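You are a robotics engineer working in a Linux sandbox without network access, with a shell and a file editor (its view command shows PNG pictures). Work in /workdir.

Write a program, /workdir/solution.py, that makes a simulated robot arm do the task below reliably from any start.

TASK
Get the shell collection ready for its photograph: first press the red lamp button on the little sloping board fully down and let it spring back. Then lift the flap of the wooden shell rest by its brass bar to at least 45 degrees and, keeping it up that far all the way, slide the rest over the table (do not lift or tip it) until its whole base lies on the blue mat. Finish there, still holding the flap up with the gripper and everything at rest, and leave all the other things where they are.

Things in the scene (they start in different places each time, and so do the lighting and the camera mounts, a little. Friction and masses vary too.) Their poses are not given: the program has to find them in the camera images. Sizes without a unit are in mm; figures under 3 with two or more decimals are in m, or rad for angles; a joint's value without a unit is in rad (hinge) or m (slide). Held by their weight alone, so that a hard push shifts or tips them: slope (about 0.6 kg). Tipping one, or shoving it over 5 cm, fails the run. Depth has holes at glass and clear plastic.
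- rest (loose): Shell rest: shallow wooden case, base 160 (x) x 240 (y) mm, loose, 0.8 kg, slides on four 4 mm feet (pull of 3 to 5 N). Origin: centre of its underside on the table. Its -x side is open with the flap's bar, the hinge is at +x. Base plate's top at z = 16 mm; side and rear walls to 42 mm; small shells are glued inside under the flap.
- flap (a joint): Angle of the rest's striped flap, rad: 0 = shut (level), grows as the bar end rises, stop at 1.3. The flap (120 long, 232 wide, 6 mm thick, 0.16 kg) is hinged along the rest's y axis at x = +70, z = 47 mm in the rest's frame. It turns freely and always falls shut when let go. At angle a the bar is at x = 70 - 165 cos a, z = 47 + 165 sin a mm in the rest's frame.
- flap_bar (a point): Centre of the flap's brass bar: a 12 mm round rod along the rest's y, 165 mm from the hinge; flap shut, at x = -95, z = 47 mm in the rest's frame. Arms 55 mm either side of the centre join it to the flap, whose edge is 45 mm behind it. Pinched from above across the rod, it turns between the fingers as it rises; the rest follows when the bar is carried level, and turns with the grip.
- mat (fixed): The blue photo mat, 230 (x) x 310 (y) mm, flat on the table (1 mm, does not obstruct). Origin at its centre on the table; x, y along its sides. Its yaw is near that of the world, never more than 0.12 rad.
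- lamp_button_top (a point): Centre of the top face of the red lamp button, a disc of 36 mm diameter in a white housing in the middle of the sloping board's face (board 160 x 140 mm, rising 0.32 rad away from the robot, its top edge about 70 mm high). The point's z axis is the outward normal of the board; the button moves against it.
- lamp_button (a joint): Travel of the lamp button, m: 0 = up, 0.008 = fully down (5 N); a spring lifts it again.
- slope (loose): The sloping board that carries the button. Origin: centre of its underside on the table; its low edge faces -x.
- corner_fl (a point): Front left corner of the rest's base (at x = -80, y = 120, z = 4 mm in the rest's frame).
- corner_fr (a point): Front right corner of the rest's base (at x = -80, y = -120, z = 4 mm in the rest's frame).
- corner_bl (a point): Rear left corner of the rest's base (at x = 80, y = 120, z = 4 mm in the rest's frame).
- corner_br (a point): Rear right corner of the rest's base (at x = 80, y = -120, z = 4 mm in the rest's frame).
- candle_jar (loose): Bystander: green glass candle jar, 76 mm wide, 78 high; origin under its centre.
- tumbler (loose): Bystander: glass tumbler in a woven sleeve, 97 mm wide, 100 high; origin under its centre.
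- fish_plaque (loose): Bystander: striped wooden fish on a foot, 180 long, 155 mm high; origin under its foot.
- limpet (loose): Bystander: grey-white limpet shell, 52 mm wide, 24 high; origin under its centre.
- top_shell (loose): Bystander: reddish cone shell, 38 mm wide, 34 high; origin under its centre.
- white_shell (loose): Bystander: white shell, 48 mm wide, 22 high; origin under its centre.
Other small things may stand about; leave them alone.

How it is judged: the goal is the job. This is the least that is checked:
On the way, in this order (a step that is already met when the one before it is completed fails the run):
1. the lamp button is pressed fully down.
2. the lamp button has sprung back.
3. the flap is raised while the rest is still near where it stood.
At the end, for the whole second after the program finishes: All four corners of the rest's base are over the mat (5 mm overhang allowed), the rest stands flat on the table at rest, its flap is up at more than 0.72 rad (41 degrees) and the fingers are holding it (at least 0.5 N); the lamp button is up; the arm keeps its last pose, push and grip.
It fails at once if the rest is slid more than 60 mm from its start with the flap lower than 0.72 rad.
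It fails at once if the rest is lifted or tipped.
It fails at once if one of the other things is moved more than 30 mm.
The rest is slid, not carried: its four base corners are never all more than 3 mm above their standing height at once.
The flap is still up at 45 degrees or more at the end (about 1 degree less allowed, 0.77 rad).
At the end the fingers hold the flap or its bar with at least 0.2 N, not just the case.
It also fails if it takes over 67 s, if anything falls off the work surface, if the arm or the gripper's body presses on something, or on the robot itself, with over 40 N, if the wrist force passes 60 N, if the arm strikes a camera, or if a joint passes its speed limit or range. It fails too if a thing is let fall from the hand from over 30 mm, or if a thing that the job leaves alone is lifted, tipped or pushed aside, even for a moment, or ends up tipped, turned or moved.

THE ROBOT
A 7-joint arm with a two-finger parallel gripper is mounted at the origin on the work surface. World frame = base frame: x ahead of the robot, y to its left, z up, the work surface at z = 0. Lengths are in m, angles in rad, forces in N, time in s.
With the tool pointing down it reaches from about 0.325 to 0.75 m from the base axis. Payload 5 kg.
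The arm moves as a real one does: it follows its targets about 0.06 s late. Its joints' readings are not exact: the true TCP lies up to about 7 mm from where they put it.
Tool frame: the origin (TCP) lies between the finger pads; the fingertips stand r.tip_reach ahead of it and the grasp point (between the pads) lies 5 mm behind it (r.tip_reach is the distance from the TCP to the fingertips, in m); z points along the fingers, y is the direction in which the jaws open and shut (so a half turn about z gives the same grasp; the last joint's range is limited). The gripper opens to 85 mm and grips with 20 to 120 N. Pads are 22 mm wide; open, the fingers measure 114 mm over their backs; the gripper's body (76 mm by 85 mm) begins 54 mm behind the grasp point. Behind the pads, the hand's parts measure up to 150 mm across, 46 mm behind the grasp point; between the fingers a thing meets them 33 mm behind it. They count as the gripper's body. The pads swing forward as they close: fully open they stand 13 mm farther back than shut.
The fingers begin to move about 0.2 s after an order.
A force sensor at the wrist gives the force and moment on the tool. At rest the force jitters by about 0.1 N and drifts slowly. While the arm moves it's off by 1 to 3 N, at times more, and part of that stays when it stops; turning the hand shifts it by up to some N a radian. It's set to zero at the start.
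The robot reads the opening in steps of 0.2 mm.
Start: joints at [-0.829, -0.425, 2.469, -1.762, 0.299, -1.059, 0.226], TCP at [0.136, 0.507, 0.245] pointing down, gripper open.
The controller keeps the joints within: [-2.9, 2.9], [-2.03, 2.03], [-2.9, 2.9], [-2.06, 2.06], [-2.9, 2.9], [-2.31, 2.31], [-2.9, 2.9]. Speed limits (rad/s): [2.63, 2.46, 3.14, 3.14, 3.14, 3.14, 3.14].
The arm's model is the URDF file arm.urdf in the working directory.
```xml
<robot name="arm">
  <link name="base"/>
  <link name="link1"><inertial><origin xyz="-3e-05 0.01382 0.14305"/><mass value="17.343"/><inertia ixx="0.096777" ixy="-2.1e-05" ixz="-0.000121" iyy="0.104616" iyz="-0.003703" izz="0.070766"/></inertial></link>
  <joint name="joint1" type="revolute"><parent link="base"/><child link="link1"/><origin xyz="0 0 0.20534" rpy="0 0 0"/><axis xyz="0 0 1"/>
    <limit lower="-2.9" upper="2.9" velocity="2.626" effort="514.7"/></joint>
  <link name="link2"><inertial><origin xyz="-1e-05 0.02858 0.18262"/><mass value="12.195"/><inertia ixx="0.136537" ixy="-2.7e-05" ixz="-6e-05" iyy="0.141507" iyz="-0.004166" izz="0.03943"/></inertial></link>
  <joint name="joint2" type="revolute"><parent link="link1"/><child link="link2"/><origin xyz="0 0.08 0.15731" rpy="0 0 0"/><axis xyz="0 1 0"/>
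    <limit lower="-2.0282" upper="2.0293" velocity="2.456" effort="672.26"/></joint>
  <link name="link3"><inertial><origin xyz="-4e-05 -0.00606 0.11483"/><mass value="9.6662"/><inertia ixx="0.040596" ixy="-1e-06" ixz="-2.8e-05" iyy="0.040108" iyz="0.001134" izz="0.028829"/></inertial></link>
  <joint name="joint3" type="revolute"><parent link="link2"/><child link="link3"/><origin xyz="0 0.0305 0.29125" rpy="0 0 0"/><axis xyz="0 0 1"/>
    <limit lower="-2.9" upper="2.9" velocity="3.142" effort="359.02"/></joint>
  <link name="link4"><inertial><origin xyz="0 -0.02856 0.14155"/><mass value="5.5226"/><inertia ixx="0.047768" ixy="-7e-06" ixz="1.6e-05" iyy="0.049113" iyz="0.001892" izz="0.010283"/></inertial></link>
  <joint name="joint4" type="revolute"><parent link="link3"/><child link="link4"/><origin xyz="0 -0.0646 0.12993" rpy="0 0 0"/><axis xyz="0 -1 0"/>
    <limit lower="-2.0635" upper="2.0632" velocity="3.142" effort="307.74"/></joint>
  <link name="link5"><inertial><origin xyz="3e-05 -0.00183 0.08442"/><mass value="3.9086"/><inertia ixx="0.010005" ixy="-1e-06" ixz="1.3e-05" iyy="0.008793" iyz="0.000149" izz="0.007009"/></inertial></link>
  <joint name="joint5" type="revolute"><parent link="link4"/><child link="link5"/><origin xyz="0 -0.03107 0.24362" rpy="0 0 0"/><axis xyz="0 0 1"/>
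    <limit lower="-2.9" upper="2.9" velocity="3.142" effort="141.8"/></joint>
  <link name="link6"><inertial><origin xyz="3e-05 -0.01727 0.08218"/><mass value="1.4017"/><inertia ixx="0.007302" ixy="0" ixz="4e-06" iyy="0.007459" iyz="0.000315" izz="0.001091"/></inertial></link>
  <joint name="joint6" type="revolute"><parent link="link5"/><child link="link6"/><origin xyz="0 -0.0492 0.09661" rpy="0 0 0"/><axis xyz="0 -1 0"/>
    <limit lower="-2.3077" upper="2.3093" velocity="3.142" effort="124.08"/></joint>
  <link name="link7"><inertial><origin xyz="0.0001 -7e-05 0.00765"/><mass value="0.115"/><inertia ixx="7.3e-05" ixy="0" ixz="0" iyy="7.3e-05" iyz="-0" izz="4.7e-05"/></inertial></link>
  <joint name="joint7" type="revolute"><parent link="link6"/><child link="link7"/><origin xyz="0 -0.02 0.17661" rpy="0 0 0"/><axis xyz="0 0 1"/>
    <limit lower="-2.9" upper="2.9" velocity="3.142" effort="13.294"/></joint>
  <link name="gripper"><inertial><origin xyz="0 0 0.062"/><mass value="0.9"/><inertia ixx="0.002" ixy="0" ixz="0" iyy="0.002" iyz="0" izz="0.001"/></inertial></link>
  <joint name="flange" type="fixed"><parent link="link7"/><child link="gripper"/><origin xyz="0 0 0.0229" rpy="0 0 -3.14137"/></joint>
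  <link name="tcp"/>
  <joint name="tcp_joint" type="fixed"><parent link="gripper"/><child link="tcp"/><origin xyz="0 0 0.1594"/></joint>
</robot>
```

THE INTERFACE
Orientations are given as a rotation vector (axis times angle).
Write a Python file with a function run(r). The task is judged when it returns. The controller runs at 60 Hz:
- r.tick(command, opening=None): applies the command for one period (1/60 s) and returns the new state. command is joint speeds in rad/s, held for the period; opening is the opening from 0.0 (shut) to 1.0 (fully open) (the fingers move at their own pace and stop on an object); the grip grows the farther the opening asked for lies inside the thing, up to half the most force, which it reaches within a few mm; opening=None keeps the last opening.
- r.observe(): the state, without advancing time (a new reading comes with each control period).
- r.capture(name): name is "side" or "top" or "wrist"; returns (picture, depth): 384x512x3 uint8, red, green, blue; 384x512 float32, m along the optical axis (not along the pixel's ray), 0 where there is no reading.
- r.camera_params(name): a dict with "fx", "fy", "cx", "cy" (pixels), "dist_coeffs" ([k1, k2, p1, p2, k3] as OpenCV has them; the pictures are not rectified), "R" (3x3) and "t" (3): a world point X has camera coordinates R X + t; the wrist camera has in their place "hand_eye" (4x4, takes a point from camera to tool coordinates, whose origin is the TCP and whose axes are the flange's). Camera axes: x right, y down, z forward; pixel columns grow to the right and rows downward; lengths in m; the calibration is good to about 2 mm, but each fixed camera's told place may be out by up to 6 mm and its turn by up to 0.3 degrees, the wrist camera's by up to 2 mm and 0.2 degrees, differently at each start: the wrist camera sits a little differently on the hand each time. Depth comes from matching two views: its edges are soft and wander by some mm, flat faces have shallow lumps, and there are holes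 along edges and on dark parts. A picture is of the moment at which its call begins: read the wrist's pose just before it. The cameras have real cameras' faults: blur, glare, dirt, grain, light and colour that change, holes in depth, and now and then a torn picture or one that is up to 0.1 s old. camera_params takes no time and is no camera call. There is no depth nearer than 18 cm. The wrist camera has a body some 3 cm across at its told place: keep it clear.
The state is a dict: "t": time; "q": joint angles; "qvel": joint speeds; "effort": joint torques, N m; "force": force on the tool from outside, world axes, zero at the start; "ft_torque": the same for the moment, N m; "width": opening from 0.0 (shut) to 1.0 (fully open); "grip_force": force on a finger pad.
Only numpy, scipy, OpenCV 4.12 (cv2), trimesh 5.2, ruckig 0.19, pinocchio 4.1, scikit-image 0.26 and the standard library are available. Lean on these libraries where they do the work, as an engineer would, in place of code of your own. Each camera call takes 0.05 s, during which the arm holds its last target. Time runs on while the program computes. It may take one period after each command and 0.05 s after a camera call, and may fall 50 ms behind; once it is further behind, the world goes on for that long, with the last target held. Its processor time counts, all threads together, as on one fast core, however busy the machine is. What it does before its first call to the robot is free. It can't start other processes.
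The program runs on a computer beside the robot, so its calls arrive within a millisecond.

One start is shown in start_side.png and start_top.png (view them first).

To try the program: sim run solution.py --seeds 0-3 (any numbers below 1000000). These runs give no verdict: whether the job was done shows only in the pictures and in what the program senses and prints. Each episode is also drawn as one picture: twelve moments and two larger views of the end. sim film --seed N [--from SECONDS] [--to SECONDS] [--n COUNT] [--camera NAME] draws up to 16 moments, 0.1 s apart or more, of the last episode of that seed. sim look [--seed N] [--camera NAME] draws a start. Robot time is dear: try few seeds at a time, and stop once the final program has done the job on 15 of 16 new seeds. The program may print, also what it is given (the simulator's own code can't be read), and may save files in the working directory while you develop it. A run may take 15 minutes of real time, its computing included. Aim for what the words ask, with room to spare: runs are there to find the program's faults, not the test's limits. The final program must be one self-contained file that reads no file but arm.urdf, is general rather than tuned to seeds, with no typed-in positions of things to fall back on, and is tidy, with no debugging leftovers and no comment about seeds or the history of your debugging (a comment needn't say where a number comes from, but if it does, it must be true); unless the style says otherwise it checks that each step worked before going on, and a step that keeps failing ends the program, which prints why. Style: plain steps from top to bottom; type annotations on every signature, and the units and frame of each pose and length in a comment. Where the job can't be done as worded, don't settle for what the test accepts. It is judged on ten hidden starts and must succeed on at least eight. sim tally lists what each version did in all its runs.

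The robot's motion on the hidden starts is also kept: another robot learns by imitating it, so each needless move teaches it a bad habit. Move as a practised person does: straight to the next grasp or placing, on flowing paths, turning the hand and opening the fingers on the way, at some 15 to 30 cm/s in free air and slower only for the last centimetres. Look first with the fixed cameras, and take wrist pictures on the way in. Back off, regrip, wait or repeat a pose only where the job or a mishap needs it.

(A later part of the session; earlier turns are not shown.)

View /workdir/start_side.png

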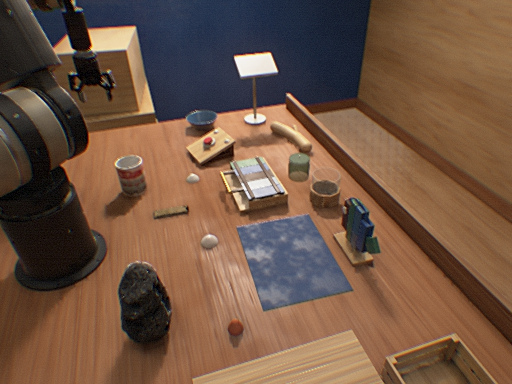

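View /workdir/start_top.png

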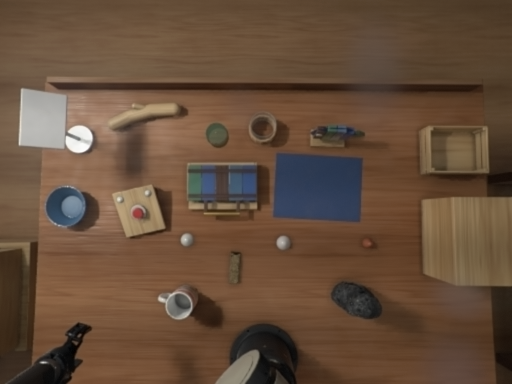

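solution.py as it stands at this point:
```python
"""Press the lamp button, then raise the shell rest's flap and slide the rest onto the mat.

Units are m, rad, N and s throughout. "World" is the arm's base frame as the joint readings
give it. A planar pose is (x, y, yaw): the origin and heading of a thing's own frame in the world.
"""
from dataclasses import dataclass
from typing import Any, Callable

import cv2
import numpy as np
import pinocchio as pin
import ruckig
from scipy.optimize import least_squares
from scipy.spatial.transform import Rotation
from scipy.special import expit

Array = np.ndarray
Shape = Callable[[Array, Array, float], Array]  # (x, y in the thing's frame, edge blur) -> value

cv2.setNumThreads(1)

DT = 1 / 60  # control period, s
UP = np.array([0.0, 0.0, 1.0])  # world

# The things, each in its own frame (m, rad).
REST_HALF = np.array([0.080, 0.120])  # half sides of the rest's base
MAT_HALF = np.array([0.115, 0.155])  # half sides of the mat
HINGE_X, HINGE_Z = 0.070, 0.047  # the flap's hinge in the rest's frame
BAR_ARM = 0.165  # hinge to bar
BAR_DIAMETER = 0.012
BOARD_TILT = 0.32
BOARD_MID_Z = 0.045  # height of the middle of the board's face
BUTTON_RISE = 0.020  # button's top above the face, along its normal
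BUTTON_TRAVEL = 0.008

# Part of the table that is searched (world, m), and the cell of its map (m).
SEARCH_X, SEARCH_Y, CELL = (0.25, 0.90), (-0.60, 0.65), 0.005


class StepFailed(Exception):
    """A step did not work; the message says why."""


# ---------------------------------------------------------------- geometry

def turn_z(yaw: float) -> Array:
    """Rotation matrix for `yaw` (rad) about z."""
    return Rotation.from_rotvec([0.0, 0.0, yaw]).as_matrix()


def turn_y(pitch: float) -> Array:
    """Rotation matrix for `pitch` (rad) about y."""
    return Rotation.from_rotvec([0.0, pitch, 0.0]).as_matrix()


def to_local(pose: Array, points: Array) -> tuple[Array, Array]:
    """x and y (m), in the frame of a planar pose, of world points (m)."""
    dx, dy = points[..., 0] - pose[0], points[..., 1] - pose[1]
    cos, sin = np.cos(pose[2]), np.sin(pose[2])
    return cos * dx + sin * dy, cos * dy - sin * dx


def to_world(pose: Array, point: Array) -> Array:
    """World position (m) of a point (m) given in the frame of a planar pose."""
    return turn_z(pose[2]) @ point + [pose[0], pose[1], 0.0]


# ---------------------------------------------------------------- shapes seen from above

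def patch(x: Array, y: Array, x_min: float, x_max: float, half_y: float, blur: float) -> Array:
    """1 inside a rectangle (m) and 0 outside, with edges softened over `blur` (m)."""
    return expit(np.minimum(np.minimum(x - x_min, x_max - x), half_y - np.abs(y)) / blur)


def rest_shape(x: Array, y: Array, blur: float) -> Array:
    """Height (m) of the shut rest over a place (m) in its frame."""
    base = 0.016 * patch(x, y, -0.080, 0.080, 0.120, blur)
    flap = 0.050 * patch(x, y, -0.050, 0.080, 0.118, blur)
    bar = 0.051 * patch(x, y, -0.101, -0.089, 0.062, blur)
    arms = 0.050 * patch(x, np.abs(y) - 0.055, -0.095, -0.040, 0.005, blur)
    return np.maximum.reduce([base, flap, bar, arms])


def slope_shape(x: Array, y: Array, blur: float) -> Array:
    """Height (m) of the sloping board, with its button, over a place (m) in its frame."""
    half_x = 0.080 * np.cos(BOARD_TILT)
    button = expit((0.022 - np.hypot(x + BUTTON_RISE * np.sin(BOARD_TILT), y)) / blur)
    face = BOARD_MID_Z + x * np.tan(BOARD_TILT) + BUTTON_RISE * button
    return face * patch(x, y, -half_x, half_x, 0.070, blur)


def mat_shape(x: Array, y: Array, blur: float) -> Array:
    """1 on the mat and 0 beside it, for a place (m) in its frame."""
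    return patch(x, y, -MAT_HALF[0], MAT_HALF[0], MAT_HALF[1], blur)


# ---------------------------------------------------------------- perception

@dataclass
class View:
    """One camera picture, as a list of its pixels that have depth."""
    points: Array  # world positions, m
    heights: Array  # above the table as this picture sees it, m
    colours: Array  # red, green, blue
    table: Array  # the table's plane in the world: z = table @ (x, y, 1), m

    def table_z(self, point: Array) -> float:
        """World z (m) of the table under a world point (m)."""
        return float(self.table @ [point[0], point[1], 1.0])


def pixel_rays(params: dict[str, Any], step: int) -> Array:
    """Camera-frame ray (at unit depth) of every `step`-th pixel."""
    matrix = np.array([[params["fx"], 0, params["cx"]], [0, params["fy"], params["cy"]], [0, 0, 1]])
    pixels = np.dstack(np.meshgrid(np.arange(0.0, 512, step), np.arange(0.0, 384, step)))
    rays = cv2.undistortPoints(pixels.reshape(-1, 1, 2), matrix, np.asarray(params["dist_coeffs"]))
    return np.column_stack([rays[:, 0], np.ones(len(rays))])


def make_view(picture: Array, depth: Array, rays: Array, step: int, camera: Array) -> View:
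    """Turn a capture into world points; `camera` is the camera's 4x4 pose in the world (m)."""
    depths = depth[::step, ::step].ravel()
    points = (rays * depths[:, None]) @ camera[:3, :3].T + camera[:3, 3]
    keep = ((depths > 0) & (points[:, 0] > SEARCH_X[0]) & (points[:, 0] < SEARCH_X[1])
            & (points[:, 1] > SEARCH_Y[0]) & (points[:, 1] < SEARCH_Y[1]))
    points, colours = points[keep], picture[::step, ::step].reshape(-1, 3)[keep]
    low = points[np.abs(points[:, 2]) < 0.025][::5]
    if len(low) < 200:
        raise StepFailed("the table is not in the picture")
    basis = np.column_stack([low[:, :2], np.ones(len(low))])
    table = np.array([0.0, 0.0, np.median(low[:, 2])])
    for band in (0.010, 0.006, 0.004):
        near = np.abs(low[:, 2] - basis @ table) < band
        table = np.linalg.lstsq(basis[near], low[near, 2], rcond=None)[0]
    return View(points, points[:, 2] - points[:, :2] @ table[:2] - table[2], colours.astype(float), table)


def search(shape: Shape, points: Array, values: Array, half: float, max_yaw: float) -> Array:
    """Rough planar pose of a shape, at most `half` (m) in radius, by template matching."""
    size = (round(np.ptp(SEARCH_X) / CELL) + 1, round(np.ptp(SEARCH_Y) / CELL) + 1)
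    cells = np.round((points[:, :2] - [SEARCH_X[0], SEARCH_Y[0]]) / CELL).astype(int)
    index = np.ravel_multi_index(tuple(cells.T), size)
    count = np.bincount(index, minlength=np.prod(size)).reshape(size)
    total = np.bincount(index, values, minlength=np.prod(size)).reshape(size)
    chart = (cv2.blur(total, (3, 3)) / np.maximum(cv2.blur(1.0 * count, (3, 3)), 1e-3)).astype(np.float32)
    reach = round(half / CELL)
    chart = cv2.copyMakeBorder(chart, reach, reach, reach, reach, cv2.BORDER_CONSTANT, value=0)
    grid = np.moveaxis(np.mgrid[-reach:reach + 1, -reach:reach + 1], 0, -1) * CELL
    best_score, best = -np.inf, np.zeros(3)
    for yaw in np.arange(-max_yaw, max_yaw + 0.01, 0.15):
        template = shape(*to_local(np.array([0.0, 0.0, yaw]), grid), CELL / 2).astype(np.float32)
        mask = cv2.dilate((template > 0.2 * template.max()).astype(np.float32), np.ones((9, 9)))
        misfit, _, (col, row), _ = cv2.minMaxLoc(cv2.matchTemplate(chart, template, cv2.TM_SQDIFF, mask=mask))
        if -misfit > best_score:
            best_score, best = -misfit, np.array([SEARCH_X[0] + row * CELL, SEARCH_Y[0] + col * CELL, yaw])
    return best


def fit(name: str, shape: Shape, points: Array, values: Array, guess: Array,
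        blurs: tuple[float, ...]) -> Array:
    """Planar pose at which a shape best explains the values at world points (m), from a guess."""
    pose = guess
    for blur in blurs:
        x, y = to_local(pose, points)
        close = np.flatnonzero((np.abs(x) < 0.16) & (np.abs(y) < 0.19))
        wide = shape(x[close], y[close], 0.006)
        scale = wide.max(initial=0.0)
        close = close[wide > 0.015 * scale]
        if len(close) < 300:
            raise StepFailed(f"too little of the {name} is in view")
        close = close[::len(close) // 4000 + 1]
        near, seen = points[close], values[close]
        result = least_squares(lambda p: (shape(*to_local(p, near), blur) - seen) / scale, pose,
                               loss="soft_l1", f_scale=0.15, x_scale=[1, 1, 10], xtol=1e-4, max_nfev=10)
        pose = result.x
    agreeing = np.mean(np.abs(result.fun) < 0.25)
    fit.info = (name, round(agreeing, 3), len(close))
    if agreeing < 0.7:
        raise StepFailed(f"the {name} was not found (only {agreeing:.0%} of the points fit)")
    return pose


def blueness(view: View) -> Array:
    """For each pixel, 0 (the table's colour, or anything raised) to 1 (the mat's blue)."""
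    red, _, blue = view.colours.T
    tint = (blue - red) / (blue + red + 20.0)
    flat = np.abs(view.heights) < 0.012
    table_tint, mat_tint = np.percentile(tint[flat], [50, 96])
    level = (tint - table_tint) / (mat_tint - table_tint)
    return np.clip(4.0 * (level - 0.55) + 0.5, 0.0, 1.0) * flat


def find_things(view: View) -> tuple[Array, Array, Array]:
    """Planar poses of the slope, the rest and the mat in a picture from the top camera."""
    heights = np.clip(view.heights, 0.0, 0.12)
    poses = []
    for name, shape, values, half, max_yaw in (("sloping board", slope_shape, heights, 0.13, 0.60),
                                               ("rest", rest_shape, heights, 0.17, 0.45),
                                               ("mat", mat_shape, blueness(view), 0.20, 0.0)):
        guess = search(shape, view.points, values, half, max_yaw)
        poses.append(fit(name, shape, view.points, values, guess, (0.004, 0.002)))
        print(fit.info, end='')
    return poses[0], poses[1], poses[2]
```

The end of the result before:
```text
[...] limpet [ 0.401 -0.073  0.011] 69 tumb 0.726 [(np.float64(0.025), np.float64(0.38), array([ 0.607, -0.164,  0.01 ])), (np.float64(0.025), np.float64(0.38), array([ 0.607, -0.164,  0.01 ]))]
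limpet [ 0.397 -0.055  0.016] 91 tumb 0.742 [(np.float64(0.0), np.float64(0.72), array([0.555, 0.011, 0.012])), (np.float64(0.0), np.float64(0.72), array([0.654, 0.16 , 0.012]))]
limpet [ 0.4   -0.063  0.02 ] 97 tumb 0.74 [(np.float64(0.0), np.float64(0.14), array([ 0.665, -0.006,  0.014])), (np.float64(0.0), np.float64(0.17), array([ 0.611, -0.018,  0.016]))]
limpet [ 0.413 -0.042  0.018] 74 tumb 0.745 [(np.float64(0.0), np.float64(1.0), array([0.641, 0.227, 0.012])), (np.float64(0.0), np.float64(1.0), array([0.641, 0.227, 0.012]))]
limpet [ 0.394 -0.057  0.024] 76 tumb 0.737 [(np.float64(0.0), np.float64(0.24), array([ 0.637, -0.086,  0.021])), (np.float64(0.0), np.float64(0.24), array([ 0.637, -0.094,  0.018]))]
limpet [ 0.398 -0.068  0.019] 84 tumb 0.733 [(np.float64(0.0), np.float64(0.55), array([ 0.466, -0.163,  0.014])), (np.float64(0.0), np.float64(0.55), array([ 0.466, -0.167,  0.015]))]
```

```bash
cd /workdir; python - <<'E'
s=open('solution.py').read()
s=s.replace("        print(fit.info, end='')\n","").replace("    fit.info = (name, round(agreeing, 3), len(close))\n","")
s+='''

# ---------------------------------------------------------------- motion

def bezier(controls: list[Array]) -> Array:
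    """Points along the Bezier curve with these control points."""
    return BPoly(np.array(controls)[:, None, :], [0.0, 1.0])(SAMPLES)


def ease(share: Array) -> Array:
    """Smooth rise from 0 to 1 as `share` goes from 0 to 1."""
    share = np.clip(share, 0.0, 1.0)
    return share * share * (3.0 - 2.0 * share)


def hand_rotation(yaw: float, lean: float = 0.0) -> Array:
    """World rotation of the tool: jaws opening along heading `yaw`, fingers down, their tips
    swung forward by `lean` (rad)."""
    return turn_z(yaw) @ turn_y(-lean) @ np.array([[0.0, 1.0, 0.0], [1.0, 0.0, 0.0], [0.0, 0.0, -1.0]])


class Arm:
    """Cartesian control of the TCP, and the pictures taken from it."""

    def __init__(self, robot: Any) -> None:
        self.robot = robot
        self.model = pin.buildModelFromUrdf("arm.urdf")
        self.data = self.model.createData()
        self.tcp = self.model.getFrameId("tcp")
        self.wrist = robot.camera_params("wrist")
        self.wrist_rays = pixel_rays(self.wrist, WRIST_STEP)
        self.state = robot.observe()
        self.q = np.array(self.state["q"])  # joint targets, rad
        start = self.pose_at(self.q)
        self.position, self.rotation = start[:3, 3], start[:3, :3]  # TCP target in the world, m
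        self.speed = 0.0  # of the TCP target along its path, m/s
        self.opening = 1.0  # asked of the fingers, 0 to 1

    def pose_at(self, q: Array) -> Array:
        """4x4 world pose (m) of the TCP at joint angles `q` (rad)."""
        pin.framesForwardKinematics(self.model, self.data, q)
        return self.data.oMf[self.tcp].homogeneous.copy()

    def step(self, position: Array, rotation: Array) -> None:
        """Move the TCP target to a nearby world pose (m) in one control period."""
        limits = self.model.upperPositionLimit
        q = self.q
        for _ in range(2):
            pose = self.pose_at(q)
            error = np.concatenate([position - pose[:3, 3], pin.log3(rotation @ pose[:3, :3].T)])
            jacobian = pin.computeFrameJacobian(self.model, self.data, q, self.tcp, pin.LOCAL_WORLD_ALIGNED)
            freedom = np.maximum(1.0 - (q / limits) ** 4, 0.01)  # joints near a limit do less of the work
            q = q + freedom * (jacobian.T @ np.linalg.solve(
                (jacobian * freedom) @ jacobian.T + 1e-6 * np.eye(6), error))
        velocity = (q - self.q) / DT
        if np.any(np.abs(q) > limits - 0.03) or np.any(np.abs(velocity) > 0.8 * self.model.velocityLimit):
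            raise StepFailed("the path is out of the arm's reach")
        self.q, self.position, self.rotation = q, position, rotation
        self.state = self.robot.tick(velocity, self.opening)

    def hold(self, seconds: float) -> None:
        """Keep the TCP target where it is."""
        self.speed = 0.0
        for _ in range(round(seconds / DT)):
            self.step(self.position, self.rotation)

    def follow(self, points: Array, rotation: Array, top_speed: float, end_speed: float = 0.0,
               turned: Array | None = None, watch: Callable[[], None] | None = None) -> None:
        """Carry the TCP along world points (m) at up to `top_speed` (m/s), ending with `rotation`.

        `turned` is the share of the turn made at each point; `watch` is called every period.
        """
        along = np.concatenate([[0.0], np.cumsum(np.linalg.norm(np.diff(points, axis=0), axis=1))])
        turned = ease(along / along[-1]) if turned is None else turned
        path = CubicSpline(along, np.column_stack([points, turned]))
        start, turn = self.rotation, pin.log3(rotation @ self.rotation.T)
        limits, profile = ruckig.InputParameter(1), ruckig.Trajectory(1)
        limits.current_position, limits.target_position = [0.0], [along[-1]]
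        limits.current_velocity, limits.target_velocity = [self.speed], [end_speed]
        limits.max_velocity, limits.max_acceleration, limits.max_jerk = [top_speed], [ACCELERATION], [JERK]
        ruckig.Ruckig(1).calculate(limits, profile)
        for time in np.linspace(0.0, profile.duration, int(profile.duration / DT) + 2)[1:]:
            place = path(profile.at_time(time)[0][0])
            self.step(place[:3], pin.exp3(place[3] * turn) @ start)
            if watch:
                watch()
        self.speed = end_speed

    def look(self) -> View:
        """A picture from the wrist camera."""
        camera = self.pose_at(np.array(self.robot.observe()["q"])) @ self.wrist["hand_eye"]
        return make_view(*self.robot.capture("wrist"), self.wrist_rays, WRIST_STEP, camera)
'''
s=s.replace("from scipy.optimize","from scipy.interpolate import BPoly, CubicSpline\nfrom scipy.optimize")
s=s.replace("\n\nclass StepFailed","""
WRIST_STEP = 2  # every second pixel of a wrist picture is used
SAMPLES = np.linspace(0.0, 1.0, 60)  # where a path is sampled, start to end
ACCELERATION, JERK = 0.6, 4.0  # along a path, m/s^2 and m/s^3


class StepFailed""",1)
open('solution.py','w').write(s)
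E
cat > exp1.py <<'E'

import pickle, time as _t
class Rec:
    def __init__(s,r): s.r=r; s.log=[]; s.caps=[]; s.tip_reach=r.tip_reach; s.marks=[]; s.q=np.array(r.observe()['q'])
    def tick(s,c,o=None):
        st=s.r.tick(c,o); s.q=s.q+np.array(c)/60; s.log.append(dict(st,qc=s.q.copy(),o=o)); return st
    def observe(s): return s.r.observe()
    def camera_params(s,n): return s.r.camera_params(n)
    def capture(s,n):
        st=s.r.observe(); c=s.r.capture(n); s.caps.append((n,st,c,s.r.camera_params(n))); return c
def run(r0):
    r=Rec(r0)
    try: body(r)
    finally: pickle.dump((r.log,r.caps),open(f'data/r{_t.time():.2f}.pkl','wb'))
def body(r):
    np.set_printoptions(precision=4,suppress=True)
    arm=Arm(r); p=r.camera_params('top');C=np.eye(4);C[:3,:3]=p['R'].T;C[:3,3]=-p['R'].T@p['t']
    rays=pixel_rays(p,1)
    slope,rest,mat=find_things(make_view(*r.capture('top'),rays,1,C))
    print(r.observe()['t'],slope,rest,mat)
    R=hand_rotation(slope[2],BOARD_TILT); n=-R[:,2]
    b=to_world(slope,np.array([0,0,BOARD_MID_Z]))+n*BUTTON_RISE
    look=b+n*(0.014+0.10)
    arm.opening=0.0
    arm.follow(bezier([arm.position,(arm.position+look)/2+UP*.04,look+n*.07,look]),R,.28,.07)
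    v=arm.look(); s2=fit('slope',slope_shape,v.points,v.heights,slope,(.003,.001)); print(r.observe()['t'],s2,v.table)
    b=to_world(s2,np.array([0,0,BOARD_MID_Z]))+n*BUTTON_RISE; b[2]+=v.table_z(b)
    pre=b+n*(0.014+0.012); print('b',b)
    arm.follow(bezier([arm.position,arm.position-n*.03,pre+n*.03,pre]),R,.18,.025)
    f0=[];d=0
    for i in range(200):
        f=arm.state['force']@n
        if i<12: f0.append(f); F=0
        else: F=f-np.mean(f0[6:])
        sp=np.clip((10.5-F)*.004,0,.025); d+=sp*DT
        arm.step(arm.position-n*sp*DT,R)
        if F>9.5 or d>.032: break
    print('press',r.observe()['t'],d,F)
    arm.hold(.15)
    arm.follow(bezier([arm.position,arm.position+n*.012]),R,.05,.05)
    R2=hand_rotation(rest[2]); g=to_world(rest,np.array([-.095,0,.047])); look=g+UP*.09
    arm.opening=.5
    arm.follow(bezier([arm.position,arm.position+n*.12,look+UP*.09,look]),R2,.28,.07)
    v=arm.look(); r2=fit('rest',rest_shape,v.points,v.heights,rest,(.003,.001)); print(r.observe()['t'],r2,v.table)
    g=to_world(r2,np.array([-.095,0,.047-.005])); g[2]+=v.table_z(g); R2=hand_rotation(r2[2])
    arm.follow(bezier([arm.position,arm.position-UP*.03,g+UP*.04,g]),R2,.18)
    for mm in (12.5,12,11.5,11,10.5,10,11):
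        arm.opening=mm/85; arm.hold(.7 if mm==12.5 else .35); print(mm,arm.state['width']*85,arm.state['grip_force'],arm.state['force'])
    a=SAMPLES*.93
    arc=np.column_stack([.165*(1-np.cos(a)),0*a,.165*np.sin(a)])@turn_z(r2[2]).T+g
    arm.follow(arc,R2,.15); print('lift',r.observe()['t'],arm.state['width']*85,arm.state['grip_force'],arm.state['force'])
    arm.look();r.capture('side')
    arm.opening=0; arm.hold(.3)
    goal=mat+np.array([*(r2-rest)[:2],0]); off=np.array([.07-.165*np.cos(.93),0,0])
    poses=r2+np.column_stack([SAMPLES,SAMPLES,ease(SAMPLES)])*(goal-r2)
    pts=np.array([to_world(q,off) for q in poses])+UP*arm.position[2]
    arm.follow(pts,hand_rotation(goal[2]),.16,turned=ease(SAMPLES)); arm.hold(.2)
    print('end',r.observe()['t'],goal,arm.state['width']*85,arm.state['grip_force'],arm.state['force'])
    arm.look();r.capture('side');r.capture('top')
E
cat > t3.py <<'E'
import numpy as np,pickle,glob,solution as S
np.set_printoptions(precision=2,suppress=True,linewidth=200)
d=pickle.load(open(sorted(glob.glob('data/g*'))[0],'rb'))
class F:
    def __init__(s): s.q=d['s']['q'].copy();s.L=[];s.V=[]
    def observe(s): return {'q':s.q}
    def camera_params(s,n): return d[n+'_p']
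    def tick(s,v,o): s.q=s.q+v/60;s.L.append(s.q);s.V.append(v);return s.observe()
UP=S.UP
for slope,rest,mat in pickle.load(open('poses.pkl','rb')):
    f=F();arm=S.Arm(f)
    R=S.hand_rotation(slope[2],.32); n=-R[:,2]
    b=S.to_world(slope,np.array([0,0,.065]));look=b+n*.114
    try:
        arm.follow(S.bezier([arm.position,(arm.position+look)/2+UP*.04,look+n*.07,look]),R,.28,.07)
        arm.follow(S.bezier([look,b]),R,.18)
        R2=S.hand_rotation(rest[2]); g=S.to_world(rest,np.array([-.095,0,.047])); look=g+UP*.09
        arm.follow(S.bezier([arm.position,arm.position+n*.12,look+UP*.09,look]),R2,.28,.07)
        arm.follow(S.bezier([look,g]),R2,.18)
        arm.follow(S.bezier([g,g+[.07,0,.13]]),R2,.18)
        arm.follow(S.bezier([arm.position,S.to_world(mat,np.array([-.03,0,.18]))]),S.hand_rotation(mat[2]),.18)
    except S.StepFailed as e: print(e)
    L=np.array(f.L);print(len(L),L.min(0),L.max(0),np.abs(f.V).max(0))
E
python t3.py
```

```text
548 [-2.72 -0.96  2.47 -2.01  0.09 -1.06 -1.64] [-0.83 -0.43  2.75 -1.55  0.54 -0.52  0.23] [0.54 0.65 0.2  0.43 0.36 0.51 0.55]
the path is out of the arm's reach
197 [-1.44 -0.88  2.46 -2.03  0.04 -1.06 -0.38] [-0.83 -0.42  2.64 -1.76  0.3  -0.42  0.23] [0.47 0.55 0.37 0.62 0.38 0.58 0.54]
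the path is out of the arm's reach
200 [-1.41 -0.92  2.46 -2.03  0.08 -1.06 -0.32] [-0.83 -0.43  2.62 -1.75  0.3  -0.49  0.23] [0.42 0.57 0.33 0.68 0.34 0.51 0.58]
550 [-2.72 -0.94  2.47 -1.93  0.07 -1.06 -1.77] [-0.83 -0.43  2.74 -1.52  0.53 -0.47  0.23] [0.6  0.59 0.19 0.43 0.32 0.5  0.66]
556 [-2.77 -0.95  2.47 -1.88  0.08 -1.06 -1.72] [-0.83 -0.43  2.74 -1.54  0.51 -0.52  0.23] [0.62 0.64 0.15 0.43 0.29 0.5  0.59]
the path is out of the arm's reach
247 [-1.64 -1.    2.47 -2.03  0.11 -1.07 -0.65] [-0.83 -0.43  2.64 -1.54  0.3  -0.54  0.23] [0.52 0.58 0.17 0.71 0.23 0.33 0.48]
537 [-2.76 -0.95  2.44 -1.98  0.13 -1.06 -1.73] [-0.83 -0.41  2.76 -1.45  0.51 -0.53  0.23] [0.77 0.72 0.17 0.47 0.35 0.51 1.01]
the path is out of the arm's reach
221 [-1.51 -0.95  2.46 -2.03  0.1  -1.06 -0.41] [-0.83 -0.43  2.62 -1.69  0.3  -0.53  0.23] [0.48 0.58 0.26 0.65 0.27 0.41 0.55]
556 [-2.79 -0.96  2.46 -1.98  0.11 -1.06 -1.78] [-0.83 -0.43  2.78 -1.45  0.49 -0.52  0.23] [0.61 0.74 0.16 0.44 0.35 0.51 0.95]
the path is out of the arm's reach
231 [-1.52 -1.    2.46 -2.03  0.14 -1.07 -0.45] [-0.83 -0.43  2.59 -1.59  0.3  -0.57  0.23] [0.46 0.59 0.16 0.7  0.22 0.33 0.72]
568 [-2.81 -0.96  2.47 -1.89  0.08 -1.06 -1.92] [-0.83 -0.43  2.75 -1.51  0.51 -0.51  0.23] [0.55 0.6  0.16 0.44 0.3  0.5  0.55]
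the path is out of the arm's reach
264 [-1.85 -0.9   2.47 -2.03  0.05 -1.06 -0.8 ] [-0.83 -0.4   2.67 -1.75  0.3  -0.44  0.23] [0.55 0.65 0.18 0.35 0.33 0.51 0.52]
```

```bash
cd /workdir; python - <<'E'
s=open('solution.py').read()
old=s[s.index("        q = self.q\n        for _ in range(2):"):s.index("        velocity = (q - self.q)")]
new='''        travel = np.linalg.norm(position - self.position)
        q = self.q - LIMIT_AVOIDANCE * travel * (self.q / limits) ** 9  # only the elbow's swing survives
        for _ in range(2):
            pose = self.pose_at(q)
            error = np.concatenate([position - pose[:3, 3], pin.log3(rotation @ pose[:3, :3].T)])
            jacobian = pin.computeFrameJacobian(self.model, self.data, q, self.tcp, pin.LOCAL_WORLD_ALIGNED)
            q = q + jacobian.T @ np.linalg.solve(jacobian @ jacobian.T + 1e-6 * np.eye(6), error)
'''
s=s.replace(old,new).replace("ACCELERATION, JERK = 0.6","LIMIT_AVOIDANCE = 6.0  # pull of the joints away from their limits, rad per m of TCP travel\nACCELERATION, JERK = 0.6")
open('solution.py','w').write(s)
E
for l in .32 .16 0.0; do echo $l; sed "s/R=S.hand_rotation(slope\[2\],.32); n=-R\[:,2\]/R=S.hand_rotation(slope[2],$l); n=-S.hand_rotation(slope[2],.32)[:,2]/" t3.py > t3b.py; python t3b.py; done
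```

```text
.32
548 [-2.61 -1.    2.35 -1.99  0.2  -1.07 -1.85] [-0.83 -0.43  2.62 -1.53  0.72 -0.55  0.23] [0.53 0.57 0.4  0.42 0.36 0.52 0.56]
the path is out of the arm's reach
200 [-1.41 -0.92  2.36 -2.03  0.14 -1.06 -0.58] [-0.83 -0.43  2.58 -1.76  0.33 -0.44  0.23] [0.48 0.52 0.3  0.61 0.27 0.58 0.55]
the path is out of the arm's reach
203 [-1.38 -0.96  2.37 -2.03  0.18 -1.06 -0.53] [-0.83 -0.43  2.55 -1.75  0.35 -0.5   0.23] [0.42 0.52 0.26 0.65 0.22 0.51 0.54]
550 [-2.61 -0.97  2.33 -1.91  0.17 -1.07 -1.98] [-0.83 -0.43  2.62 -1.51  0.75 -0.48  0.23] [0.61 0.5  0.35 0.41 0.32 0.5  0.73]
556 [-2.66 -0.99  2.36 -1.86  0.19 -1.07 -1.93] [-0.83 -0.43  2.61 -1.52  0.68 -0.54  0.23] [0.62 0.56 0.33 0.43 0.31 0.5  0.57]
the path is out of the arm's reach
254 [-1.61 -1.04  2.35 -2.03  0.22 -1.07 -0.96] [-0.83 -0.43  2.55 -1.52  0.42 -0.57  0.23] [0.53 0.51 0.21 0.68 0.16 0.33 0.57]
537 [-2.67 -1.    2.34 -1.97  0.23 -1.1  -1.91] [-0.83 -0.43  2.67 -1.43  0.64 -0.56  0.23] [0.79 0.66 0.38 0.46 0.35 0.52 0.9 ]
the path is out of the arm's reach
226 [-1.48 -0.99  2.36 -2.03  0.2  -1.06 -0.66] [-0.83 -0.43  2.54 -1.67  0.38 -0.55  0.23] [0.48 0.52 0.25 0.62 0.17 0.4  0.53]
556 [-2.7  -1.01  2.36 -1.97  0.21 -1.11 -1.97] [-0.83 -0.43  2.68 -1.43  0.63 -0.55  0.23] [0.61 0.68 0.38 0.43 0.35 0.52 0.88]
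the path is out of the arm's reach
236 [-1.48 -1.05  2.35 -2.03  0.24 -1.07 -0.73] [-0.83 -0.43  2.5  -1.58  0.39 -0.59  0.23] [0.46 0.52 0.21 0.67 0.15 0.31 0.69]
568 [-2.72 -0.99  2.35 -1.87  0.18 -1.07 -2.11] [-0.83 -0.43  2.6  -1.5   0.71 -0.52  0.23] [0.56 0.53 0.34 0.43 0.31 0.5  0.64]
the path is out of the arm's reach
286 [-1.82 -0.94  2.37 -2.03  0.15 -1.06 -1.1 ] [-0.83 -0.43  2.6  -1.73  0.56 -0.45  0.23] [0.56 0.56 0.3  0.34 0.26 0.51 0.62]
.16
548 [-2.6  -1.03  2.29 -1.98  0.3  -1.07 -1.87] [-0.83 -0.43  2.57 -1.42  0.81 -0.6   0.23] [0.58 0.5  0.39 0.53 0.35 0.51 0.67]
the path is out of the arm's reach
222 [-1.55 -0.92  2.37 -2.03  0.26 -1.06 -0.96] [-0.83 -0.43  2.6  -1.63  0.48 -0.66  0.23] [0.58 0.49 0.3  0.62 0.21 0.32 0.72]
the path is out of the arm's reach
224 [-1.52 -0.95  2.36 -2.03  0.29 -1.07 -0.92] [-0.83 -0.43  2.58 -1.59  0.49 -0.67  0.23] [0.54 0.49 0.27 0.64 0.2  0.3  0.63]
550 [-2.59 -1.04  2.26 -1.9   0.28 -1.08 -2.01] [-0.83 -0.43  2.6  -1.35  0.85 -0.67  0.23] [0.62 0.45 0.35 0.51 0.32 0.49 0.89]
556 [-2.66 -1.01  2.31 -1.85  0.3  -1.08 -1.95] [-0.83 -0.43  2.57 -1.45  0.77 -0.66  0.23] [0.58 0.48 0.33 0.44 0.3  0.49 0.69]
640 [-2.69 -1.08  2.1  -2.02  0.3  -1.17 -2.12] [-0.83 -0.43  2.56 -1.3   0.88 -0.63  0.23] [0.83 0.48 0.39 0.73 0.35 0.5  0.66]
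537 [-2.66 -0.97  2.36 -1.96  0.3  -1.11 -1.93] [-0.83 -0.43  2.63 -1.43  0.69 -0.58  0.23] [0.63 0.55 0.38 0.47 0.34 0.52 0.77]
the path is out of the arm's reach
257 [-1.68 -1.    2.28 -2.03  0.3  -1.07 -1.11] [-0.83 -0.43  2.56 -1.5   0.52 -0.74  0.23] [0.57 0.48 0.26 0.64 0.19 0.28 0.59]
556 [-2.69 -1.01  2.34 -1.96  0.3  -1.12 -1.99] [-0.83 -0.43  2.63 -1.43  0.7  -0.57  0.23] [0.57 0.57 0.38 0.51 0.34 0.51 0.75]
599 [-2.67 -1.04  2.17 -2.    0.3  -1.13 -2.18] [-0.83 -0.43  2.59 -1.43  0.81 -0.67  0.23] [0.81 0.48 0.34 0.66 0.32 0.5  0.76]
568 [-2.71 -1.05  2.29 -1.86  0.3  -1.08 -2.14] [-0.83 -0.43  2.58 -1.35  0.81 -0.67  0.23] [0.6  0.46 0.33 0.5  0.3  0.49 0.78]
541 [-2.53 -0.97  2.26 -2.02  0.27 -1.06 -1.89] [-0.83 -0.43  2.6  -1.5   0.83 -0.57  0.23] [0.61 0.49 0.42 0.48 0.37 0.51 0.79]
0.0
548 [-2.59 -1.1   2.22 -1.96  0.3  -1.18 -1.91] [-0.83 -0.43  2.55 -1.19  0.9  -0.64  0.23] [0.72 0.49 0.38 0.71 0.34 0.49 0.8 ]
the path is out of the arm's reach
252 [-1.7  -0.99  2.25 -2.03  0.3  -1.09 -1.38] [-0.83 -0.43  2.59 -1.43  0.62 -0.84  0.23] [0.72 0.45 0.3  0.66 0.21 0.24 0.91]
the path is out of the arm's reach
254 [-1.71 -1.    2.27 -2.03  0.3  -1.11 -1.38] [-0.83 -0.43  2.58 -1.41  0.63 -0.83  0.23] [0.71 0.45 0.28 0.66 0.2  0.24 0.8 ]
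550 [-2.58 -1.15  2.19 -1.88  0.3  -1.21 -2.05] [-0.83 -0.43  2.56 -1.06  0.95 -0.71  0.23] [0.73 0.51 0.37 0.75 0.31 0.47 1.02]
556 [-2.65 -1.08  2.25 -1.84  0.3  -1.17 -1.98] [-0.83 -0.43  2.56 -1.22  0.86 -0.7   0.23] [0.72 0.48 0.34 0.6  0.29 0.47 0.83]
640 [-2.68 -1.16  2.07 -1.97  0.3  -1.23 -2.17] [-0.83 -0.43  2.53 -1.05  0.91 -0.66  0.23] [0.79 0.51 0.38 0.83 0.34 0.49 0.78]
537 [-2.66 -1.    2.32 -1.95  0.3  -1.12 -1.95] [-0.83 -0.43  2.58 -1.43  0.77 -0.6   0.23] [0.7  0.48 0.38 0.52 0.34 0.51 0.69]
605 [-2.61 -1.05  2.15 -1.99  0.3  -1.14 -2.03] [-0.83 -0.43  2.55 -1.3   0.82 -0.64  0.23] [0.82 0.46 0.38 0.68 0.34 0.5  0.72]
556 [-2.68 -1.06  2.3  -1.95  0.3  -1.15 -2.01] [-0.83 -0.43  2.57 -1.3   0.78 -0.6   0.23] [0.71 0.52 0.38 0.63 0.34 0.5  0.7 ]
599 [-2.66 -1.08  2.15 -1.92  0.3  -1.18 -2.22] [-0.83 -0.43  2.56 -1.25  0.82 -0.69  0.23] [0.78 0.48 0.33 0.68 0.31 0.49 0.68]
568 [-2.7  -1.15  2.23 -1.85  0.3  -1.21 -2.17] [-0.83 -0.43  2.55 -1.08  0.9  -0.71  0.23] [0.72 0.5  0.33 0.71 0.3  0.47 0.91]
541 [-2.51 -1.06  2.2  -2.01  0.3  -1.14 -1.94] [-0.83 -0.43  2.57 -1.27  0.93 -0.62  0.23] [0.73 0.48 0.41 0.68 0.37 0.5  0.95]
```

```bash
cd /workdir; python - <<'E'
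s=open('solution.py').read()
s=s.replace("        q = self.q - LIMIT_AVOIDANCE * travel * (self.q / limits) ** 9  # only the elbow's swing survives\n",
"""        push = np.sign(self.q) * np.exp((np.abs(self.q) - limits) / LIMIT_ZONE)
        q = self.q - LIMIT_AVOIDANCE * travel * push  # of this, only the elbow's swing outlasts the solve
""").replace("LIMIT_AVOIDANCE = 6.0","LIMIT_ZONE = 0.12  # a joint this near its limit is steered away, rad\nLIMIT_AVOIDANCE = 6.0")
open('solution.py','w').write(s)
E
cat > t3.py <<'E'
import numpy as np,pickle,glob,solution as S
np.set_printoptions(precision=2,suppress=True,linewidth=200)
d=pickle.load(open(sorted(glob.glob('data/g*'))[0],'rb'))
class F:
    def __init__(s): s.q=d['s']['q'].copy();s.L=[];s.V=[]
    def observe(s): return {'q':s.q}
    def camera_params(s,n): return d[n+'_p']
    def tick(s,v,o): s.q=s.q+v/60;s.L.append(s.q);s.V.append(v);return s.observe()
UP=S.UP
def trial(slope,rest,mat,lean):
    f=F();arm=S.Arm(f)
    R=S.hand_rotation(slope[2],lean); n=-S.hand_rotation(slope[2],.32)[:,2]
    b=S.to_world(slope,np.array([0,0,.065]));look=b+n*.114;ok=1
    try:
        arm.follow(S.bezier([arm.position,(arm.position+look)/2+UP*.04,look+n*.07,look]),R,.28,.07)
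        arm.follow(S.bezier([look,b]),R,.18)
        R2=S.hand_rotation(rest[2]); g=S.to_world(rest,np.array([-.095,0,.047])); look=g+UP*.09
        arm.follow(S.bezier([arm.position,arm.position+n*.03+UP*.09,look+UP*.09,look]),R2,.28,.07)
        arm.follow(S.bezier([look,g]),R2,.18)
        arm.follow(S.bezier([g,g+[.07,0,.13]]),R2,.18)
        arm.follow(S.bezier([arm.position,S.to_world(mat,np.array([-.03,0,.18]))]),S.hand_rotation(mat[2]),.18)
    except S.StepFailed as e: ok=0
    return ok,np.array(f.L),np.abs(f.V).max(0)
rng=np.random.default_rng(0);U=rng.uniform;C=[]
for i in range(40):
    a,b=U(.08,.17),U(-.26,-.18)
    if i%2:a,b=b,a
    C.append((np.array([U(.44,.58),U(.41,.46),U(-.35,.35)]),np.array([U(.535,.62),a,U(-.25,.25)]),np.array([U(.54,.62),b,U(-.12,.12)])))
for lean in (.16,0.):
  for z,k in((.12,20),(.12,60),(.2,30),(.08,100)):
    S.LIMIT_ZONE,S.LIMIT_AVOIDANCE=z,k
    T=[trial(*c,lean) for c in C];L=np.vstack([t[1] for t in T])
    print(lean,z,k,sum(t[0] for t in T),L.min(0),L.max(0),np.max([t[2] for t in T],0),[(C[i][1],len(t[1])) for i,t in enumerate(T) if not t[0]][:2])
E
python t3.py
```

```text
0.16 0.12 20 26 [-2.78 -1.1   2.08 -2.03  0.15 -1.17 -2.32] [-0.83 -0.39  2.69 -1.23  0.85 -0.53  0.23] [0.81 0.6  0.4  0.73 0.41 0.53 1.08] [(array([ 0.6 , -0.19, -0.16]), 234), (array([ 0.55, -0.21,  0.11]), 271)]
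0.16 0.12 60 37 [-2.72 -1.14  1.89 -2.03  0.21 -1.28 -2.62] [-0.83 -0.41  2.6  -1.22  1.09 -0.57  0.23] [0.8  0.56 0.49 0.72 0.55 0.53 1.15] [(array([ 0.54,  0.11, -0.05]), 266), (array([ 0.56, -0.22,  0.02]), 254)]
0.16 0.2 30 38 [-2.73 -1.19  1.87 -2.03  0.28 -1.32 -2.58] [-0.83 -0.43  2.52 -1.21  1.18 -0.6   0.23] [0.8  0.51 0.49 0.7  0.49 0.52 1.21] [(array([ 0.54,  0.11, -0.05]), 277), (array([0.54, 0.08, 0.13]), 273)]
0.16 0.08 100 29 [-2.75 -1.1   1.96 -2.03  0.15 -1.21 -2.41] [-0.83 -0.39  2.66 -1.23  0.99 -0.55  0.23] [0.82 0.6  0.51 0.72 0.62 0.53 1.09] [(array([ 0.6 , -0.19, -0.16]), 239), (array([ 0.55, -0.21,  0.11]), 275)]
0.0 0.12 20 38 [-2.78 -1.17  2.07 -2.03  0.28 -1.26 -2.4 ] [-0.83 -0.41  2.66 -0.99  0.93 -0.55  0.23] [0.86 0.59 0.42 0.91 0.4  0.52 1.32] [(array([ 0.54,  0.11, -0.05]), 262), (array([0.54, 0.08, 0.13]), 266)]
0.0 0.12 60 38 [-2.73 -1.21  1.89 -2.03  0.3  -1.28 -2.61] [-0.83 -0.42  2.56 -0.98  1.14 -0.65  0.23] [0.79 0.55 0.44 0.9  0.53 0.52 1.38] [(array([ 0.54,  0.11, -0.05]), 272), (array([0.54, 0.08, 0.13]), 272)]
0.0 0.2 30 38 [-2.73 -1.25  1.87 -2.03  0.3  -1.32 -2.58] [-0.83 -0.43  2.49 -0.97  1.24 -0.71  0.23] [0.78 0.54 0.46 0.88 0.52 0.51 1.41] [(array([ 0.54,  0.11, -0.05]), 301), (array([0.54, 0.08, 0.13]), 277)]
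0.0 0.08 100 38 [-2.75 -1.18  1.93 -2.03  0.28 -1.26 -2.62] [-0.83 -0.41  2.63 -0.98  1.07 -0.6   0.23] [0.81 0.59 0.46 0.91 0.6  0.52 1.34] [(array([ 0.54,  0.11, -0.05]), 264), (array([0.54, 0.08, 0.13]), 267)]
```

```bash
cd /workdir; cat > t4.py <<'E'
import numpy as np,pinocchio as pin,solution as S
np.set_printoptions(precision=2,suppress=True,linewidth=200)
m=pin.buildModelFromUrdf('arm.urdf');d=m.createData();f=m.getFrameId('tcp')
for P in([.44,.1,.14],[.44,.1,.05],[.44,-.25,.05],[.47,.43,.08]):
  print(P);q=np.array([-2.,-.9,2.5,-1.9,.5,-.7,-1.4])
  for j3 in np.arange(2.9,1.2,-.2):
    q[2]=j3
    for _ in range(200):
        pin.framesForwardKinematics(m,d,q);T=d.oMf[f].homogeneous
        e=np.r_[P-T[:3,3],pin.log3(S.hand_rotation(0)@T[:3,:3].T)]
        J=pin.computeFrameJacobian(m,d,q,f,pin.LOCAL_WORLD_ALIGNED);J[:,2]=0
        q=q+.3*np.linalg.pinv(J)@e
    pin.framesForwardKinematics(m,d,q);print(q,'elbow',d.oMi[4].translation)
E
python t4.py
```

```text
[0.44, 0.1, 0.14]
[-2.07 -0.35  2.9  -2.14  0.13 -0.67 -0.83] elbow [0.21 0.03 0.76]
[-1.94 -0.39  2.7  -2.14  0.27 -0.66 -0.99] elbow [0.21 0.07 0.76]
[-1.83 -0.47  2.5  -2.13  0.45 -0.68 -1.2 ] elbow [0.2  0.11 0.76]
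[-1.76 -0.6   2.3  -2.09  0.68 -0.74 -1.47] elbow [0.19 0.17 0.74]
[-1.73 -0.79  2.1  -2.05  0.93 -0.87 -1.75] elbow [0.18 0.23 0.7 ]
[-1.74 -1.02  1.9  -2.01  1.16 -1.08 -1.98] elbow [0.19 0.3  0.63]
[-1.79 -1.27  1.7  -1.98  1.34 -1.34 -2.15] elbow [0.2  0.35 0.55]
[-1.86 -1.51  1.5  -1.95  1.49 -1.61 -2.25] elbow [0.22 0.37 0.45]
[-1.96 -1.7   1.3  -1.92  1.6  -1.87 -2.29] elbow [0.25 0.36 0.37]
[0.44, 0.1, 0.05]
[-2.09 -0.61  2.9  -2.16  0.35 -0.41 -1.05] elbow [0.26 0.11 0.72]
[-1.99 -0.69  2.7  -2.12  0.65 -0.47 -1.37] elbow [0.25 0.16 0.7 ]
[-1.91 -0.81  2.5  -2.08  0.93 -0.57 -1.67] elbow [0.25 0.21 0.68]
[-1.86 -0.95  2.3  -2.06  1.17 -0.72 -1.92] elbow [0.24 0.26 0.65]
[-1.82 -1.14  2.1  -2.04  1.37 -0.93 -2.11] elbow [0.23 0.31 0.59]
[-1.82 -1.37  1.9  -2.03  1.53 -1.19 -2.23] elbow [0.22 0.36 0.51]
[-1.84 -1.6   1.7  -2.02  1.66 -1.47 -2.29] elbow [0.23 0.38 0.41]
[-1.9  -1.82  1.5  -2.    1.77 -1.73 -2.3 ] elbow [0.24 0.37 0.32]
[-1.98 -1.98  1.3  -1.98  1.87 -1.97 -2.27] elbow [0.25 0.34 0.25]
[0.44, -0.25, 0.05]
[-2.92 -0.69  2.9  -1.96  0.31 -0.53 -1.8 ] elbow [ 0.29 -0.11  0.7 ]
[-2.81 -0.76  2.7  -1.93  0.58 -0.57 -2.07] elbow [ 0.31 -0.07  0.69]
[-2.73 -0.87  2.5  -1.91  0.84 -0.66 -2.33] elbow [ 0.34 -0.03  0.66]
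[-2.67 -1.01  2.3  -1.88  1.08 -0.8  -2.56] elbow [0.36 0.01 0.63]
[-2.63 -1.18  2.1  -1.86  1.29 -0.98 -2.73] elbow [0.39 0.06 0.57]
[-2.62 -1.38  1.9  -1.85  1.47 -1.21 -2.85] elbow [0.41 0.09 0.5 ]
[-2.64 -1.59  1.7  -1.83  1.62 -1.45 -2.91] elbow [0.43 0.1  0.42]
[-2.69 -1.78  1.5  -1.82  1.76 -1.69 -2.92] elbow [0.43 0.09 0.34]
[-2.76 -1.94  1.3  -1.8   1.88 -1.9  -2.89] elbow [0.42 0.07 0.27]
[0.47, 0.43, 0.08]
[-1.82 -0.86  2.9  -1.43  0.24 -0.88 -0.56] elbow [0.24 0.26 0.65]
[-1.72 -0.92  2.7  -1.42  0.45 -0.9  -0.72] elbow [0.22 0.29 0.64]
[-1.65 -1.    2.5  -1.41  0.67 -0.95 -0.89] elbow [0.19 0.32 0.62]
[-1.59 -1.11  2.3  -1.39  0.89 -1.04 -1.04] elbow [0.16 0.35 0.59]
[-1.56 -1.24  2.1  -1.37  1.1  -1.15 -1.17] elbow [0.14 0.38 0.55]
[-1.56 -1.38  1.9  -1.35  1.31 -1.3  -1.27] elbow [0.13 0.4  0.5 ]
[-1.58 -1.52  1.7  -1.33  1.49 -1.46 -1.33] elbow [0.12 0.42 0.45]
[-1.62 -1.65  1.5  -1.31  1.67 -1.62 -1.35] elbow [0.13 0.42 0.39]
[-1.68 -1.77  1.3  -1.28  1.84 -1.77 -1.34] elbow [0.14 0.41 0.34]
```

```bash
cd /workdir; sed -i 's/R2=S.hand_rotation(rest\[2\]); g/R2=S.hand_rotation(rest[2],L2); g/; s/S.hand_rotation(mat\[2\])/S.hand_rotation(mat[2],L2)/; s/^for lean in (.16,0.):/for lean,L2 in ((.16,-.15),(.16,-.2),(0.,-.15),(0,-.2)):/; s/for z,k in.*/for z,k in((.12,20),(.15,25)):/; s/print(lean,z/print(lean,L2,z/' t3.py; python t3.py
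```

```text
0.16 -0.15 0.12 20 40 [-2.8  -1.1   2.11 -2.    0.15 -1.42 -2.27] [-0.83 -0.39  2.69 -1.08  0.86 -0.54  0.23] [0.8  0.56 0.35 0.68 0.32 0.61 1.08] []
0.16 -0.15 0.15 25 40 [-2.79 -1.13  2.   -1.98  0.19 -1.46 -2.36] [-0.83 -0.41  2.63 -1.07  0.96 -0.55  0.23] [0.8  0.54 0.37 0.67 0.36 0.61 1.13] []
0.16 -0.2 0.12 20 40 [-2.83 -1.11  2.11 -1.97  0.15 -1.49 -2.24] [-0.83 -0.39  2.69 -0.99  0.88 -0.54  0.23] [0.79 0.55 0.31 0.66 0.29 0.69 1.08] []
0.16 -0.2 0.15 25 40 [-2.82 -1.16  2.01 -1.95  0.19 -1.53 -2.32] [-0.83 -0.41  2.63 -0.98  0.98 -0.55  0.23] [0.8  0.53 0.35 0.66 0.32 0.69 1.13] []
0.0 -0.15 0.12 20 40 [-2.8  -1.17  2.11 -1.94  0.28 -1.42 -2.27] [-0.83 -0.41  2.66 -0.99  0.87 -0.74  0.23] [0.77 0.54 0.33 0.8  0.3  0.51 1.32] []
0.0 -0.15 0.15 25 40 [-2.79 -1.2   2.   -1.93  0.3  -1.46 -2.36] [-0.83 -0.42  2.59 -0.98  0.99 -0.79  0.23] [0.74 0.54 0.36 0.79 0.35 0.49 1.36] []
0 -0.2 0.12 20 40 [-2.83 -1.17  2.11 -1.88  0.28 -1.49 -2.25] [-0.83 -0.41  2.66 -0.99  0.89 -0.81  0.23] [0.77 0.53 0.3  0.78 0.28 0.52 1.32] []
0 -0.2 0.15 25 40 [-2.82 -1.2   2.01 -1.87  0.3  -1.54 -2.33] [-0.83 -0.42  2.59 -0.98  0.99 -0.83  0.23] [0.74 0.54 0.34 0.77 0.31 0.5  1.36] []
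```

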